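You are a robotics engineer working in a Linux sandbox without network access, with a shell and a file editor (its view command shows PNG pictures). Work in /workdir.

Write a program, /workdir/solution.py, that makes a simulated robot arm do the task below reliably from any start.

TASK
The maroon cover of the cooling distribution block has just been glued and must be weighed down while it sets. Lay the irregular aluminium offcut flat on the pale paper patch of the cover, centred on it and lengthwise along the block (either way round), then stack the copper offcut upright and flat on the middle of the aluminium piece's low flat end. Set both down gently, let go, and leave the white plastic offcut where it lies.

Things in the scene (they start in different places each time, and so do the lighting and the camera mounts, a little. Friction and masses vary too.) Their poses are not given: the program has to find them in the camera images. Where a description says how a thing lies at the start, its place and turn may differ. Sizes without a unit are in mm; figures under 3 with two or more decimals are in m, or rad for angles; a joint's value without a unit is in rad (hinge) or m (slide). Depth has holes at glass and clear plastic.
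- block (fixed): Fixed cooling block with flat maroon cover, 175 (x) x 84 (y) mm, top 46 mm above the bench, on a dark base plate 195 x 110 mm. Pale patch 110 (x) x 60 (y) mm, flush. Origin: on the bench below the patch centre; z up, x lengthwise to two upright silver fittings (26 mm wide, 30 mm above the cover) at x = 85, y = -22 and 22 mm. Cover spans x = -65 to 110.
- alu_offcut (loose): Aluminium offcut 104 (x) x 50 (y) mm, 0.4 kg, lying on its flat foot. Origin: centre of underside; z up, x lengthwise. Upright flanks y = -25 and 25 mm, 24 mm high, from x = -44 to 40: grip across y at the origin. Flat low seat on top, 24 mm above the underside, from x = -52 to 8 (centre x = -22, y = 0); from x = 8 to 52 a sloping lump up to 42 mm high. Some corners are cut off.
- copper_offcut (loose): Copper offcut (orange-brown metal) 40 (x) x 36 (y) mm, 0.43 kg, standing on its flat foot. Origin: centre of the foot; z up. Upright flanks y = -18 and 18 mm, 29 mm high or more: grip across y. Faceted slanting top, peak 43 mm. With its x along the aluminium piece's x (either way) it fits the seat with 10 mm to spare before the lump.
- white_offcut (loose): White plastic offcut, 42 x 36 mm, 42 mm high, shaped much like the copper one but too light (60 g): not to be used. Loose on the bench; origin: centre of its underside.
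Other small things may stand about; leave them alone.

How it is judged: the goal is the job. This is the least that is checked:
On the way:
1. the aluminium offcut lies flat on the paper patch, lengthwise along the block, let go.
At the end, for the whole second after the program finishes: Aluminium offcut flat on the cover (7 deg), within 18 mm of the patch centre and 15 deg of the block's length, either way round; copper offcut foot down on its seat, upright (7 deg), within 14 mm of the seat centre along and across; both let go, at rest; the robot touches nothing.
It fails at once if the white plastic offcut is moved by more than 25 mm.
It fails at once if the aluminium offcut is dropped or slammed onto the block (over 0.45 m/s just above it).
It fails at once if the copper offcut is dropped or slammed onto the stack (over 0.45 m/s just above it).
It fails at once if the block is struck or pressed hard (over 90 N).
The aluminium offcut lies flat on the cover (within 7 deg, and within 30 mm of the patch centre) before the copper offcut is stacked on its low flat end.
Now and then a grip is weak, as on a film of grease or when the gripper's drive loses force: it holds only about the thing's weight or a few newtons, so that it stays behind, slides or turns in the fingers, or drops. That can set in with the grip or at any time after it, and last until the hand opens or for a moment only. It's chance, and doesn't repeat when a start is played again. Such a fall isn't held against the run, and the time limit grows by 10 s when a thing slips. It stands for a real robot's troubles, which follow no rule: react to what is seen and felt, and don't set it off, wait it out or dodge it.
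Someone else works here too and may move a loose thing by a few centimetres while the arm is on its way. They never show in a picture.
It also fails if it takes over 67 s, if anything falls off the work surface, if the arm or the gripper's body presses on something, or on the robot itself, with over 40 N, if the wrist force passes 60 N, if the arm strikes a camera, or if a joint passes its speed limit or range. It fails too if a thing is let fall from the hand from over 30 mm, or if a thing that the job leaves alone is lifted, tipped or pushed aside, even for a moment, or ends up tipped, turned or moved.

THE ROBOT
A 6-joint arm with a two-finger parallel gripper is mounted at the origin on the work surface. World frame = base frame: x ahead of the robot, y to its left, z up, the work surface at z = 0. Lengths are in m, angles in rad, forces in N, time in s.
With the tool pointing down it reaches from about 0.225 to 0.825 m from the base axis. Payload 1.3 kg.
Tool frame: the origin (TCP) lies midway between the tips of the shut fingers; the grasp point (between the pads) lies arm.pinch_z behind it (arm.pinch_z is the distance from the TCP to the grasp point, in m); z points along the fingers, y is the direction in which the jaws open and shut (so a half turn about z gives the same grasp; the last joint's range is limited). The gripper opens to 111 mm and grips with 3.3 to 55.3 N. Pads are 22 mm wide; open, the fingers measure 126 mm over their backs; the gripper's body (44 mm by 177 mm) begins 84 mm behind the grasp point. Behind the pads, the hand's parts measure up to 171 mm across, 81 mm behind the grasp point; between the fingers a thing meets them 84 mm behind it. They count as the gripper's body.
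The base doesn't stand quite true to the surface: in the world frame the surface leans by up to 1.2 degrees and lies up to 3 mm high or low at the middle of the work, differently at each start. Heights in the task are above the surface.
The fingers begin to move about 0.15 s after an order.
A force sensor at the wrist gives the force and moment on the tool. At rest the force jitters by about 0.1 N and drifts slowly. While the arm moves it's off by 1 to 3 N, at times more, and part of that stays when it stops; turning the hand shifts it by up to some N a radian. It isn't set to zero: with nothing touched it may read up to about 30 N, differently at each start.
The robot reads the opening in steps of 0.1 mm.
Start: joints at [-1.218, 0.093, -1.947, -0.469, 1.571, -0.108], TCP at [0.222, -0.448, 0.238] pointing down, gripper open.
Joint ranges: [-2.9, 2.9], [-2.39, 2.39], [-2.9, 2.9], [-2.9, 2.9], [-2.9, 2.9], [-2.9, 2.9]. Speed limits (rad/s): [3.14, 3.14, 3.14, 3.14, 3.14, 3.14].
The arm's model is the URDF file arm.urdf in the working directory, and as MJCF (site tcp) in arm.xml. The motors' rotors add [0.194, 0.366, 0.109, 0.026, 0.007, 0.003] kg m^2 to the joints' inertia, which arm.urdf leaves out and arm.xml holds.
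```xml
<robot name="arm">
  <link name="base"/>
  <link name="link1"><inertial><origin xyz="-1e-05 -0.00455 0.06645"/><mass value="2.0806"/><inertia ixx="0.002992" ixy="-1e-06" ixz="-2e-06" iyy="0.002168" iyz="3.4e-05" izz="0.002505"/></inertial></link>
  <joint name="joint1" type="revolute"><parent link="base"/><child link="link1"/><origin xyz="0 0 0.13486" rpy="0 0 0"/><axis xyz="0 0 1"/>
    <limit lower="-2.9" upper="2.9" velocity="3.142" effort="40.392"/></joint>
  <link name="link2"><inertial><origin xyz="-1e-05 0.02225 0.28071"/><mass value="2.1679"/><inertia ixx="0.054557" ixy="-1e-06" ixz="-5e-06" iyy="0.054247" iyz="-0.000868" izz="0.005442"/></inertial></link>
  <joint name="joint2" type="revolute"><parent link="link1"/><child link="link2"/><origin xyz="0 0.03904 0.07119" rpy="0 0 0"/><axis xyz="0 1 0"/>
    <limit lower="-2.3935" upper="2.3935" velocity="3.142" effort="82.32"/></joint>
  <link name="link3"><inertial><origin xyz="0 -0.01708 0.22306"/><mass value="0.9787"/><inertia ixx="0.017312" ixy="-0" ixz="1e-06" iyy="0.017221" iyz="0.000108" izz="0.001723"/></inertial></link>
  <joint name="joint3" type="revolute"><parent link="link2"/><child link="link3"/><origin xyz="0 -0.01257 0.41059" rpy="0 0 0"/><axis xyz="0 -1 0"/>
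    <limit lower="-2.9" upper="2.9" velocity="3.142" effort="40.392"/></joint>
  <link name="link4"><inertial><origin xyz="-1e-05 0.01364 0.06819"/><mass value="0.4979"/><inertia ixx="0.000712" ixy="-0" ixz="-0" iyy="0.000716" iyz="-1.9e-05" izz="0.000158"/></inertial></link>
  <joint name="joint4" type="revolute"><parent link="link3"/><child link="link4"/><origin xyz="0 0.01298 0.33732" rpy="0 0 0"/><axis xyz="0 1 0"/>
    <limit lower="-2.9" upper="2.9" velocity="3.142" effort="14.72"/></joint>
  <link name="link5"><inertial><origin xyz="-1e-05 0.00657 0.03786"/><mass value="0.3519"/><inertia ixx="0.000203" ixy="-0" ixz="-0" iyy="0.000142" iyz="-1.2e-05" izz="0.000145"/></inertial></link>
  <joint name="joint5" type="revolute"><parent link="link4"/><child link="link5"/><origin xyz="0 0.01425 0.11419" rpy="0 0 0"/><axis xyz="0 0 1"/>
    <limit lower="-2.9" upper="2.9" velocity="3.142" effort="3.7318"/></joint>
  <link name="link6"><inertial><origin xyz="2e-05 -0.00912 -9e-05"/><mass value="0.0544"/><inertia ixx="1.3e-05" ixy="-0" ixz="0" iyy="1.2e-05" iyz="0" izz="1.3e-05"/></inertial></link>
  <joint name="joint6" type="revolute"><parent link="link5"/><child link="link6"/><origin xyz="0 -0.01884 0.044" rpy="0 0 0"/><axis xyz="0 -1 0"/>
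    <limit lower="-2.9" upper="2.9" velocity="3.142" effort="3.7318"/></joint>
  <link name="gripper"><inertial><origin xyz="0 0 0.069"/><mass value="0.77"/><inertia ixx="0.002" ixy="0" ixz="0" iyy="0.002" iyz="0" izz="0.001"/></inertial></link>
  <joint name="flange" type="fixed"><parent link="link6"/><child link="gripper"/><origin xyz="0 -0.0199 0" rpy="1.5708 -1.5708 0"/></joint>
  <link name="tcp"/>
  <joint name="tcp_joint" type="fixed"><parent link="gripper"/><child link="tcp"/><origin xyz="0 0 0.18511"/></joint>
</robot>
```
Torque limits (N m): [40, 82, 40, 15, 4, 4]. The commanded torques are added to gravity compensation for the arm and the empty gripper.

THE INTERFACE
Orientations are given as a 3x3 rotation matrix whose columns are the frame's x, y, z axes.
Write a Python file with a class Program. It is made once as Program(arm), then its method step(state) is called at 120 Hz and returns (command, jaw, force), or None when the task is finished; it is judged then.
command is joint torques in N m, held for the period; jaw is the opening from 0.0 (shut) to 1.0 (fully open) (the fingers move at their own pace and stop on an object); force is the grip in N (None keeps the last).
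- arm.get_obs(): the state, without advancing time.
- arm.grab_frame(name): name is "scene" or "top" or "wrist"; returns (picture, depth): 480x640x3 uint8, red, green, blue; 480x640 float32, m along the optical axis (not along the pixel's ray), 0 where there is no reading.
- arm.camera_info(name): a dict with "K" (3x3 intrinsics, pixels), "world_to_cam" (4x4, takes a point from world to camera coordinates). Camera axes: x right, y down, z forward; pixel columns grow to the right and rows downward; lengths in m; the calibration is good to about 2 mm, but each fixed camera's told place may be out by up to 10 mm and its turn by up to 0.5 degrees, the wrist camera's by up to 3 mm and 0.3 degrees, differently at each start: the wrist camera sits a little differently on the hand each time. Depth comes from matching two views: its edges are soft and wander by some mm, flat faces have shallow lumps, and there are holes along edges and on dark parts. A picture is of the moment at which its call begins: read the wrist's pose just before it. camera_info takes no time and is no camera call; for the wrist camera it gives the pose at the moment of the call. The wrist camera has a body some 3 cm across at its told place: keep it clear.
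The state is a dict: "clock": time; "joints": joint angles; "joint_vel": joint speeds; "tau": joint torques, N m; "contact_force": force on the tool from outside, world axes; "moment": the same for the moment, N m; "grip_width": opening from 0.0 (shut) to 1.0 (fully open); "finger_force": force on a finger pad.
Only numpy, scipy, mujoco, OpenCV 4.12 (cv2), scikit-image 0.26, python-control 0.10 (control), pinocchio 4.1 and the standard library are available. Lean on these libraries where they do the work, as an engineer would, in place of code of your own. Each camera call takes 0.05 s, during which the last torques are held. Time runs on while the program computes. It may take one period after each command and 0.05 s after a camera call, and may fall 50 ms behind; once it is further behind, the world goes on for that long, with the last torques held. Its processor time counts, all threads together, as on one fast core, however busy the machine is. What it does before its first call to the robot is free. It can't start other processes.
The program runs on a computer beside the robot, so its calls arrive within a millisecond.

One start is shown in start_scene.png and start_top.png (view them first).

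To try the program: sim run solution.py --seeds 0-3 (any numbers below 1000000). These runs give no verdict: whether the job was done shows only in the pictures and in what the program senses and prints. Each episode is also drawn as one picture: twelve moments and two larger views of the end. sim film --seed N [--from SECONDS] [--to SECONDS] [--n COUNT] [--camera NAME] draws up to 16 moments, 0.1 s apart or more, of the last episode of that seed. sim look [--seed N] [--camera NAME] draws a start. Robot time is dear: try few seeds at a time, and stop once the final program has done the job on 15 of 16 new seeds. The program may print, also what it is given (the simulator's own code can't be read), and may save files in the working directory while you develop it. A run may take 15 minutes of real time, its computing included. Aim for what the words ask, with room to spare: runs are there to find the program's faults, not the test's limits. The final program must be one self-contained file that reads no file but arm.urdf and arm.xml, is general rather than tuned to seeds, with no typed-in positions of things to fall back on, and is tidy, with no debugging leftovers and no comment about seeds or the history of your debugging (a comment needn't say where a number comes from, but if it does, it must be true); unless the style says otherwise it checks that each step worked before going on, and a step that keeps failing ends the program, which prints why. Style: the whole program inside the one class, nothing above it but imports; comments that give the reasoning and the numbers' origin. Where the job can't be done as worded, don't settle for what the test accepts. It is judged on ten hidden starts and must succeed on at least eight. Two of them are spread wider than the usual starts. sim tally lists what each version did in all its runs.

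```bash
cd /workdir; ls -la; cat arm.xml; sim --help; sim run --help; nproc
```

View /workdir/start_scene.png

View /workdir/start_top.png

```text
total 828
drwxr-xr-x  3 agent agent   4096 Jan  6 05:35 .
drwxr-xr-x 23 root  root    4096 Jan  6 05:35 ..
-rw-r--r--  1 agent agent   3042 Jan  1  1970 arm.urdf
-rw-r--r--  1 agent agent   2086 Jan  1  1970 arm.xml
drwxr-xr-x  2 agent agent   4096 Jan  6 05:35 pics
-rw-r--r--  1 agent agent 427752 Jan  1  1970 start_scene.png
-rw-r--r--  1 agent agent 393720 Jan  1  1970 start_top.png
<mujoco model="arm">
  <compiler angle="radian" eulerseq="XYZ"/>
  <worldbody>
    <body name="link1" pos="0 0 0.13486" euler="0 0 0">
      <joint name="joint1" axis="0 0 1" range="-2.9 2.9" armature="0.194"/>
      <inertial pos="-1e-05 -0.00455 0.06645" mass="2.0806" fullinertia="0.002992 0.002168 0.002505 -1e-06 -2e-06 3.4e-05"/>
      <body name="link2" pos="0 0.03904 0.07119" euler="0 0 0">
        <joint name="joint2" axis="0 1 0" range="-2.3935 2.3935" armature="0.366"/>
        <inertial pos="-1e-05 0.02225 0.28071" mass="2.1679" fullinertia="0.054557 0.054247 0.005442 -1e-06 -5e-06 -0.000868"/>
        <body name="link3" pos="0 -0.01257 0.41059" euler="0 0 0">
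          <joint name="joint3" axis="0 -1 0" range="-2.9 2.9" armature="0.109"/>
          <inertial pos="0 -0.01708 0.22306" mass="0.9787" fullinertia="0.017312 0.017221 0.001723 -0 1e-06 0.000108"/>
          <body name="link4" pos="0 0.01298 0.33732" euler="0 0 0">
            <joint name="joint4" axis="0 1 0" range="-2.9 2.9" armature="0.0262"/>
            <inertial pos="-1e-05 0.01364 0.06819" mass="0.4979" fullinertia="0.000712 0.000716 0.000158 -0 -0 -1.9e-05"/>
            <body name="link5" pos="0 0.01425 0.11419" euler="0 0 0">
              <joint name="joint5" axis="0 0 1" range="-2.9 2.9" armature="0.00687"/>
              <inertial pos="-1e-05 0.00657 0.03786" mass="0.3519" fullinertia="0.000203 0.000142 0.000145 -0 -0 -1.2e-05"/>
              <body name="link6" pos="0 -0.01884 0.044" euler="0 0 0">
                <joint name="joint6" axis="0 -1 0" range="-2.9 2.9" armature="0.00334"/>
                <inertial pos="2e-05 -0.00912 -9e-05" mass="0.0544" fullinertia="1.3e-05 1.2e-05 1.3e-05 -0 0 0"/>
                <body name="gripper" pos="0 -0.0199 0" euler="1.5708 -1.5708 0">
                  <inertial pos="0 0 0.069" mass="0.77" diaginertia="0.002 0.002 0.001"/>
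                  <site name="tcp" pos="0 0 0.18511"/>
                </body>
              </body>
            </body>
          </body>
        </body>
      </body>
    </body>
  </worldbody>
</mujoco>usage: sim [-h] {run,look,film,tally} ...

positional arguments:
  {run,look,film,tally}

options:
  -h, --help            show this help message and exit
usage: sim run [-h] [--seeds SEEDS] [--film] program

positional arguments:
  program

options:
  -h, --help     show this help message and exit
  --seeds SEEDS
  --film
4
```

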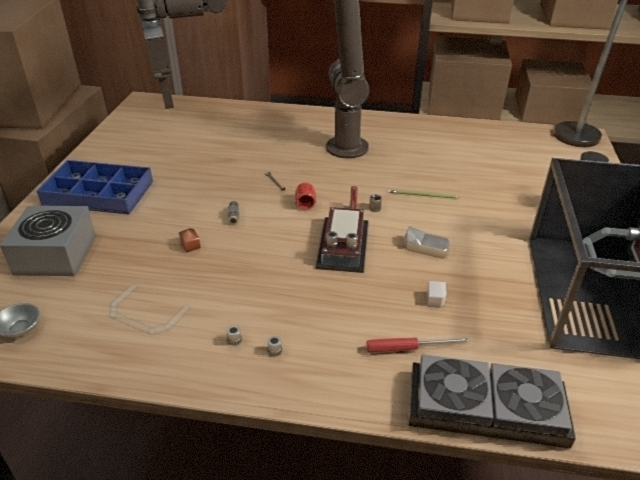

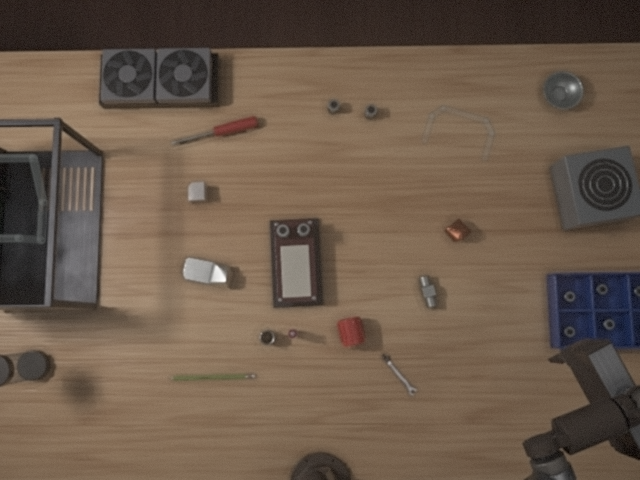

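```bash
cd /workdir; ls -la . pics; sim tally; sim look --help; sim film --help; for s in 1 2 3 4 5 6; do sim look --seed $s --camera top; done; sim look --seed 1 --camera wrist; ls pics
```

```text
.:
total 828
drwxr-xr-x  3 agent agent   4096 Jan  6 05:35 .
drwxr-xr-x 23 root  root    4096 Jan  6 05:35 ..
-rw-r--r--  1 agent agent   3042 Jan  1  1970 arm.urdf
-rw-r--r--  1 agent agent   2086 Jan  1  1970 arm.xml
drwxr-xr-x  2 agent agent   4096 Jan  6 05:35 pics
-rw-r--r--  1 agent agent 427752 Jan  1  1970 start_scene.png
-rw-r--r--  1 agent agent 393720 Jan  1  1970 start_top.png

pics:
total 8
drwxr-xr-x 2 agent agent 4096 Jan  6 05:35 .
drwxr-xr-x 3 agent agent 4096 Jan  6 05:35 ..
no runs yet
usage: sim look [-h] [--seed SEED] [--camera CAMERA]

options:
  -h, --help       show this help message and exit
  --seed SEED
  --camera CAMERA
usage: sim film [-h] [--seed SEED] [--from START] [--to STOP] [--n N]
                [--camera CAMERA]

options:
  -h, --help       show this help message and exit
  --seed SEED
  --from START
  --to STOP
  --n N
  --camera CAMERA
picture: /workdir/pics/look_1.png
picture: /workdir/pics/look_2.png
picture: /workdir/pics/look_3.png
picture: /workdir/pics/look_4.png
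picture: /workdir/pics/look_5.png
picture: /workdir/pics/look_6.png
picture: /workdir/pics/look_7.png
look_1.png
look_2.png
look_3.png
look_4.png
look_5.png
look_6.png
look_7.png
```

```bash
cd /workdir; python3 -c "
import cv2,numpy as np
im=[cv2.imread(f'pics/look_{i}.png') for i in range(1,7)]
print(im[0].shape)
cv2.imwrite('m.png',np.vstack([np.hstack(im[:2]),np.hstack(im[2:4]),np.hstack(im[4:])]))"
```

View /workdir/m.png

View /workdir/pics/look_7.png

```text
(480, 640, 3)
```

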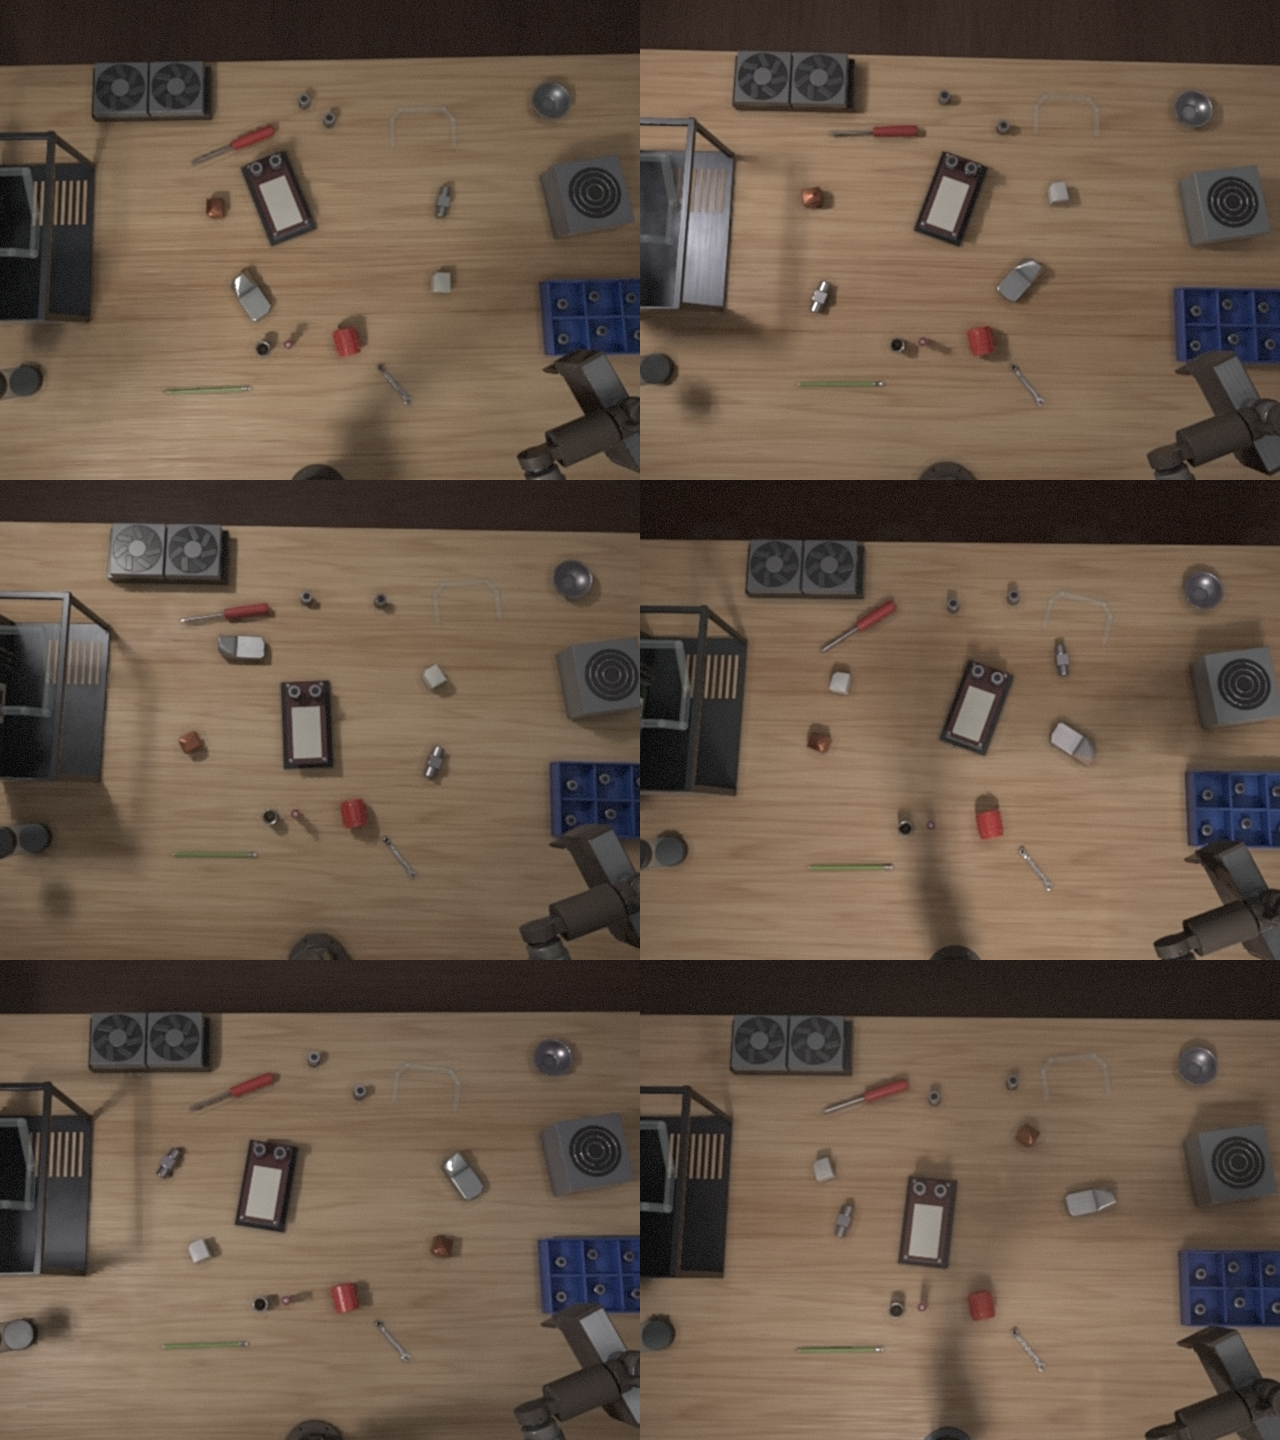

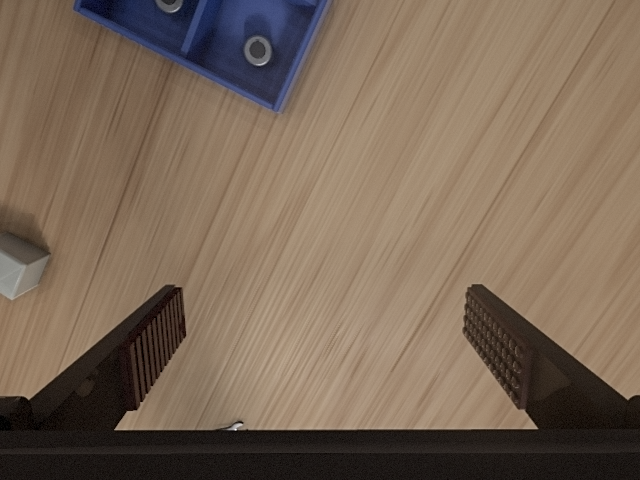

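```bash
cd /workdir; mkdir -p data; cat > probe.py <<'E'
import numpy as np, pickle, time
class Program:
    def __init__(s, arm):
        s.arm=arm
    def step(s, st):
        a=s.arm; d={}
        for n in ('top','scene','wrist'):
            d[n]=(a.camera_info(n),)+tuple(a.grab_frame(n))
        d['st']=st
        print(st, a.pinch_z, [x for x in dir(a) if x[0]!='_'])
        for n in ('top','scene','wrist'): print(n,d[n][0]['K'],np.linalg.inv(d[n][0]['world_to_cam']))
        pickle.dump(d,open('/workdir/data/p_%d.pkl'%(time.time()*1000),'wb'))
        return None
E
sim run probe.py --seeds 0-1; ls data
```

```text
seed 0: ran (1.45 s)
  peaks (forces smoothed over 0.04 s; joint_speed as a share of its limit): {'wrist_N': 3.05, 'joint_speed': 0.09}
  printed:
    {'clock': 0.0, 'joints': array([-1.21501415,  0.10495351, -1.95535232, -0.45779591,  1.57366801,
           -0.10760333]), 'joint_vel': array([ 4.43970189e-04, -2.49484861e-04, -9.25584216e-04, -3.24707435e-04,
           -7.40232822e-04, -3.09272678e-05]), 'tau': array([-4.91487211e-02, -1.05213426e+01,  8.12239928e+00, -1.83352501e+00,
           -1.89064504e-03,  3.68633192e-03]), 'contact_force': array([  5.52251959,  10.76596248, -18.04266233]), 'moment': array([ 0.31672189, -0.0236412 ,  0.08432794]), 'finger_force': 0.0, 'grip_width': 0.999622030237581} 0.0115 ['IKError', 'camera_info', 'get_obs', 'grab_frame', 'pinch_z']
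    top [[586.61997841   0.         313.23292323]
     [  0.         586.61997841 245.7758961 ]
     [  0.           0.           1.        ]] [[-0.01017077 -0.99026272  0.13883912  0.35290569]
     [-0.99989978  0.01143917  0.00834083 -0.01885437]
     [-0.00984782 -0.13874038 -0.99027982  1.27867987]
     [ 0.          0.          0.          1.        ]]
    scene [[587.5100326    0.         324.08182146]
     [  0.         587.5100326  244.57491405]
     [  0.           0.           1.        ]] [[-0.13500351  0.61260065 -0.77877757  1.56627152]
     [ 0.99062998  0.09982721 -0.09320288  0.13646759]
     [ 0.02064705 -0.78406312 -0.62033759  0.8794694 ]
     [ 0.          0.          0.          1.        ]]
    wrist [[439.47289085   0.         318.79240151]
     [  0.         439.47289085 241.6563746 ]
     [  0.           0.           1.        ]] [[-0.89416956 -0.43309845 -0.11351883  0.25876435]
     [-0.44771512  0.8629671   0.23417718 -0.50445122]
     [-0.00345875  0.2602182  -0.96554364  0.3934858 ]
     [ 0.          0.          0.          1.        ]]
seed 1: ran (1.45 s)
  peaks (forces smoothed over 0.04 s; joint_speed as a share of its limit): {'wrist_N': 3.18, 'joint_speed': 0.1}
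  printed:
    {'clock': 0.0, 'joints': array([-1.22206249,  0.10484807, -1.95545737, -0.45767303,  1.56540123,
           -0.10758994]), 'joint_vel': array([-1.72353525e-04,  1.80230865e-04, -7.96493140e-04,  5.02132158e-06,
            9.92584273e-04,  7.58845122e-04]), 'tau': array([ 1.73577518e-01, -1.05750995e+01,  8.10354364e+00, -1.83165781e+00,
            4.45338710e-02,  8.57307175e-03]), 'contact_force': array([  1.64513542, -10.15536056,  -4.64962661]), 'moment': array([0.03282937, 0.01253929, 0.00513368]), 'finger_force': 0.0, 'grip_width': 0.999622030237581} 0.0115 ['IKError', 'camera_info', 'get_obs', 'grab_frame', 'pinch_z']
    top [[586.61997841   0.         313.23292323]
     [  0.         586.61997841 245.7758961 ]
     [  0.           0.           1.        ]] [[-0.02025878 -0.99128652  0.1301561   0.35059351]
     [-0.99978638  0.02061962  0.00142516  0.00856518]
     [-0.00409651 -0.13009943 -0.99149249  1.29746279]
     [ 0.          0.          0.          1.        ]]
    scene [[587.5100326    0.         324.08182146]
     [  0.         587.5100326  244.57491405]
     [  0.           0.           1.        ]] [[-0.11077064  0.59020069 -0.79962054  1.58456254]
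     [ 0.99380728  0.07288062 -0.08387788  0.12465407]
     [ 0.00877206 -0.80395993 -0.59461877  0.81714534]
     [ 0.          0.          0.          1.        ]]
    wrist [[439.47289085   0.         318.79240151]
     [  0.         439.47289085 241.6563746 ]
     [  0.           0.           1.        ]] [[-0.89714874 -0.42562969 -0.11816724  0.25491529]
     [-0.44171597  0.8664479   0.23271235 -0.50635813]
     [ 0.00333648  0.26097395 -0.96534008  0.39338302]
     [ 0.          0.          0.          1.        ]]
2 run
p_1799214767179.pkl
p_1799214767559.pkl
```

```bash
cd /workdir; cat > v.py <<'E'
import pickle,glob,numpy as np,cv2,mujoco
np.set_printoptions(precision=4,suppress=True)
rows=[]
m=mujoco.MjModel.from_xml_path('arm.xml');D=mujoco.MjData(m)
for f in sorted(glob.glob('data/p_*')):
    d=pickle.load(open(f,'rb'));r=[]
    D.qpos[:]=d['st']['joints'];mujoco.mj_forward(m,D)
    T=np.eye(4);T[:3,:3]=D.site_xmat[0].reshape(3,3);T[:3,3]=D.site_xpos[0];print(T);print(np.linalg.inv(d['wrist'][0]['world_to_cam']@T), D.qfrc_bias)
    for n in ('top','wrist'):
        ci,im,z=d[n];K=ci['K'];T=np.linalg.inv(ci['world_to_cam'])
        v,u=np.mgrid[:480,:640]
        P=np.stack([(u-K[0,2])/K[0,0]*z,(v-K[1,2])/K[1,1]*z,z],-1)@T[:3,:3].T+T[:3,3]
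        c=cv2.applyColorMap(np.clip((P[...,2]+.02)/.1*255,0,255).astype(np.uint8),cv2.COLORMAP_TURBO);c[z==0]=0
        r.append(c)
    rows.append(np.hstack(r))
cv2.imwrite('m.png',np.vstack(rows))
E
python3 v.py
```

View /workdir/m.png

```text
[[ 0.4405 -0.8976 -0.0159  0.2173]
 [-0.8972 -0.4408  0.0281 -0.4441]
 [-0.0322  0.0019 -0.9995  0.227 ]
 [ 0.      0.      0.      1.    ]]
[[ 0.001  -0.9733 -0.2297  0.067 ]
 [ 1.      0.0007  0.0016 -0.006 ]
 [-0.0014 -0.2297  0.9733 -0.1686]
 [ 0.      0.      0.      1.    ]] [  0.     -10.633    8.8901  -2.1105  -0.0044  -0.    ]
[[ 0.4468 -0.8946 -0.0083  0.2222]
 [-0.8941 -0.4468  0.0307 -0.442 ]
 [-0.0312 -0.0063 -0.9995  0.227 ]
 [ 0.      0.      0.      1.    ]]
[[ 0.0009 -0.9732 -0.23    0.067 ]
 [ 1.      0.0002  0.003  -0.0058]
 [-0.0028 -0.23    0.9732 -0.1686]
 [ 0.      0.      0.      1.    ]] [  0.     -10.6349   8.8902  -2.1106   0.0023  -0.    ]
```

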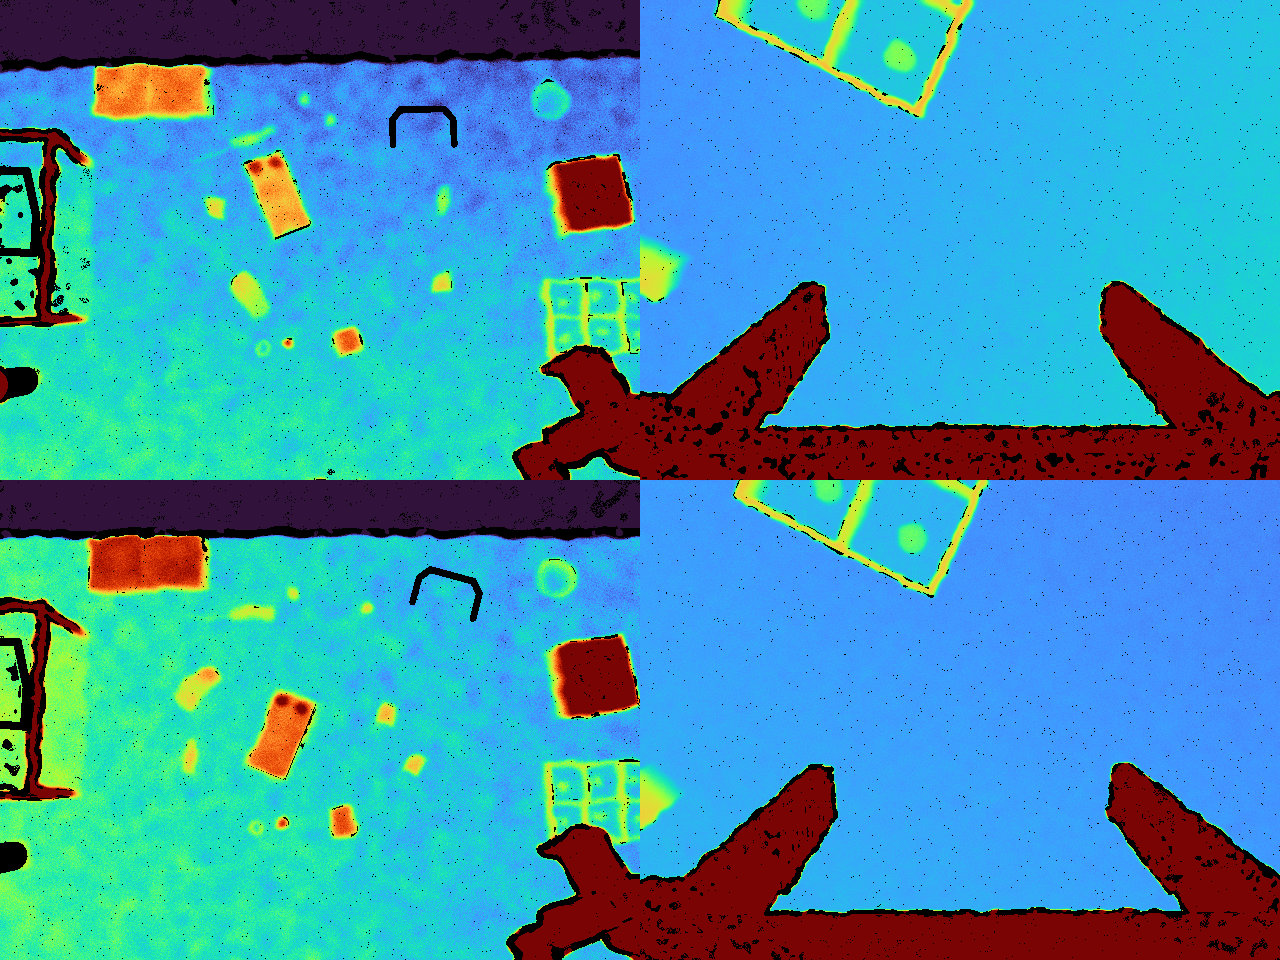

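```bash
cd /workdir; cat > probe2.py <<'E'
import numpy as np, pickle, time, mujoco, cv2
from scipy.spatial.transform import Rotation as Rot
class Program:
    DT=1/120
    def __init__(s, arm):
        s.arm=arm; s.m=mujoco.MjModel.from_xml_path('arm.xml'); s.d=mujoco.MjData(s.m)
        s.job=None; s.log=[]; s.frames=[]; s.jaw=1.; s.I=np.zeros(6)
    def kin(s,q):
        s.d.qpos[:]=q; mujoco.mj_kinematics(s.m,s.d); mujoco.mj_comPos(s.m,s.d)
        J=np.zeros((6,6)); mujoco.mj_jacSite(s.m,s.d,J[:3],J[3:],0)
        return s.d.site_xpos[0].copy(), s.d.site_xmat[0].reshape(3,3).copy(), J
    def ik(s,p,R,q):
        for _ in range(3):
            a,B,J=s.kin(q); q=q+np.linalg.solve(J,np.r_[p-a,Rot.from_matrix(R@B.T).as_rotvec()])
        return q
    def down(s,y): return np.array([[np.cos(y),np.sin(y),0],[np.sin(y),-np.cos(y),0],[0,0,-1]])
    def move(s,p,R,T):
        a,B,_=s.kin(s.q); w=Rot.from_matrix(R@B.T).as_rotvec(); n=int(T/s.DT)
        for i in range(1,n+1):
            u=i/n; u=u**3*(10-15*u+6*u*u)
            s.q=s.ik(a+(p-a)*u,Rot.from_rotvec(w*u).as_matrix()@B,s.q); yield
        for _ in range(50): yield
    def snap(s,n):
        s.frames.append((n,s.arm.get_obs(),s.arm.camera_info(n))+tuple(s.arm.grab_frame(n)))
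    def run(s):
        s.snap('top'); yield
        _,_,ci,im,z=s.frames[0]; K=ci['K'];T=np.linalg.inv(ci['world_to_cam'])
        for (u,v,ys,h) in ((283,205,[0.35],.16),(251,294,[0,.5],.14),(251,294,[.5],.075),(216,207,[0,.8,1.6],.14),(216,207,[1.6,0],.075)):
            zz=np.median(z[v-2:v+3,u-2:u+3]); P=T[:3,:3]@(np.linalg.inv(K)@[u,v,1]*zz)+T[:3,3]
            for y in ys:
                p=np.r_[P[:2],h]; a=s.kin(s.q)[0]
                if a[2]<.1 and h>.1: yield from s.move(np.r_[a[:2],.14],s.kin(s.q)[1],.5)
                yield from s.move(p,s.down(y),1.2+np.linalg.norm(p-a)*1.3); s.snap('wrist'); yield
        pickle.dump((s.log,s.frames),open('/workdir/data/q.pkl','wb'))
    def step(s, st):
        s.st=st
        if s.job is None: s.q=st['joints'].copy(); s.v=np.zeros(6); s.job=s.run()
        q0=s.q
        try: next(s.job)
        except StopIteration: return None
        st=s.arm.get_obs()
        v=(s.q-q0)/s.DT; acc=(v-s.v)/s.DT; s.v=v
        s.d.qpos[:]=st['joints']; s.d.qvel[:]=v; s.m.opt.gravity[:]=0; mujoco.mj_forward(s.m,s.d)
        M=np.zeros((6,6))
        for i in range(6): mujoco.mj_mulM(s.m,s.d,M[i],np.eye(6)[i])
        e=q0-st['joints']; ed=v-st['joint_vel']
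        P=M@e*625+np.array([0,0,0,15,8,4])*e
        s.I+=P*5*s.DT
        tau=M@(acc+40*ed)+np.array([0,0,0,.4,.15,.05])*ed+P+s.I+s.d.qfrc_bias
        s.log.append(dict(st,q=q0,v=v,I=s.I.copy(),cmd=tau,ff=M@acc+s.d.qfrc_bias,p=s.kin(st['joints'])[0],pr=s.kin(q0)[0]))
        return tau,s.jaw,None
E
sim run probe2.py --seeds 1; python3 -c "import matplotlib; print(matplotlib.__version__)"
cat > v2.py <<'E'
import pickle,numpy as np,cv2
log,fr=pickle.load(open('data/q.pkl','rb'))
r=[]
for n,st,ci,im,z in fr[1:]:
    K=ci['K'];T=np.linalg.inv(ci['world_to_cam']);v,u=np.mgrid[:480,:640]
    P=np.stack([(u-K[0,2])/K[0,0]*z,(v-K[1,2])/K[1,1]*z,z],-1)@T[:3,:3].T+T[:3,3]
    c=cv2.applyColorMap(np.clip((P[...,2]+.01)/.07*255,0,255).astype(np.uint8),cv2.COLORMAP_TURBO);c[z==0]=0
    r.append(np.hstack([im[80:380,170:470,::-1],c[80:380,170:470]]))
cv2.imwrite('m.png',np.vstack([np.hstack(r[i:i+3]) for i in (0,3,6)]))
E
python3 v2.py
```

View /workdir/m.png

```text
seed 1: ran (18.98 s, 0.09 s of it while the program computed)
  peaks (forces smoothed over 0.04 s; joint_speed as a share of its limit): {'wrist_N': 16.28, 'joint_speed': 0.99}
seed 1 drawn, picture: /workdir/pics/film_3_1.png
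1 run
3.11.2
```

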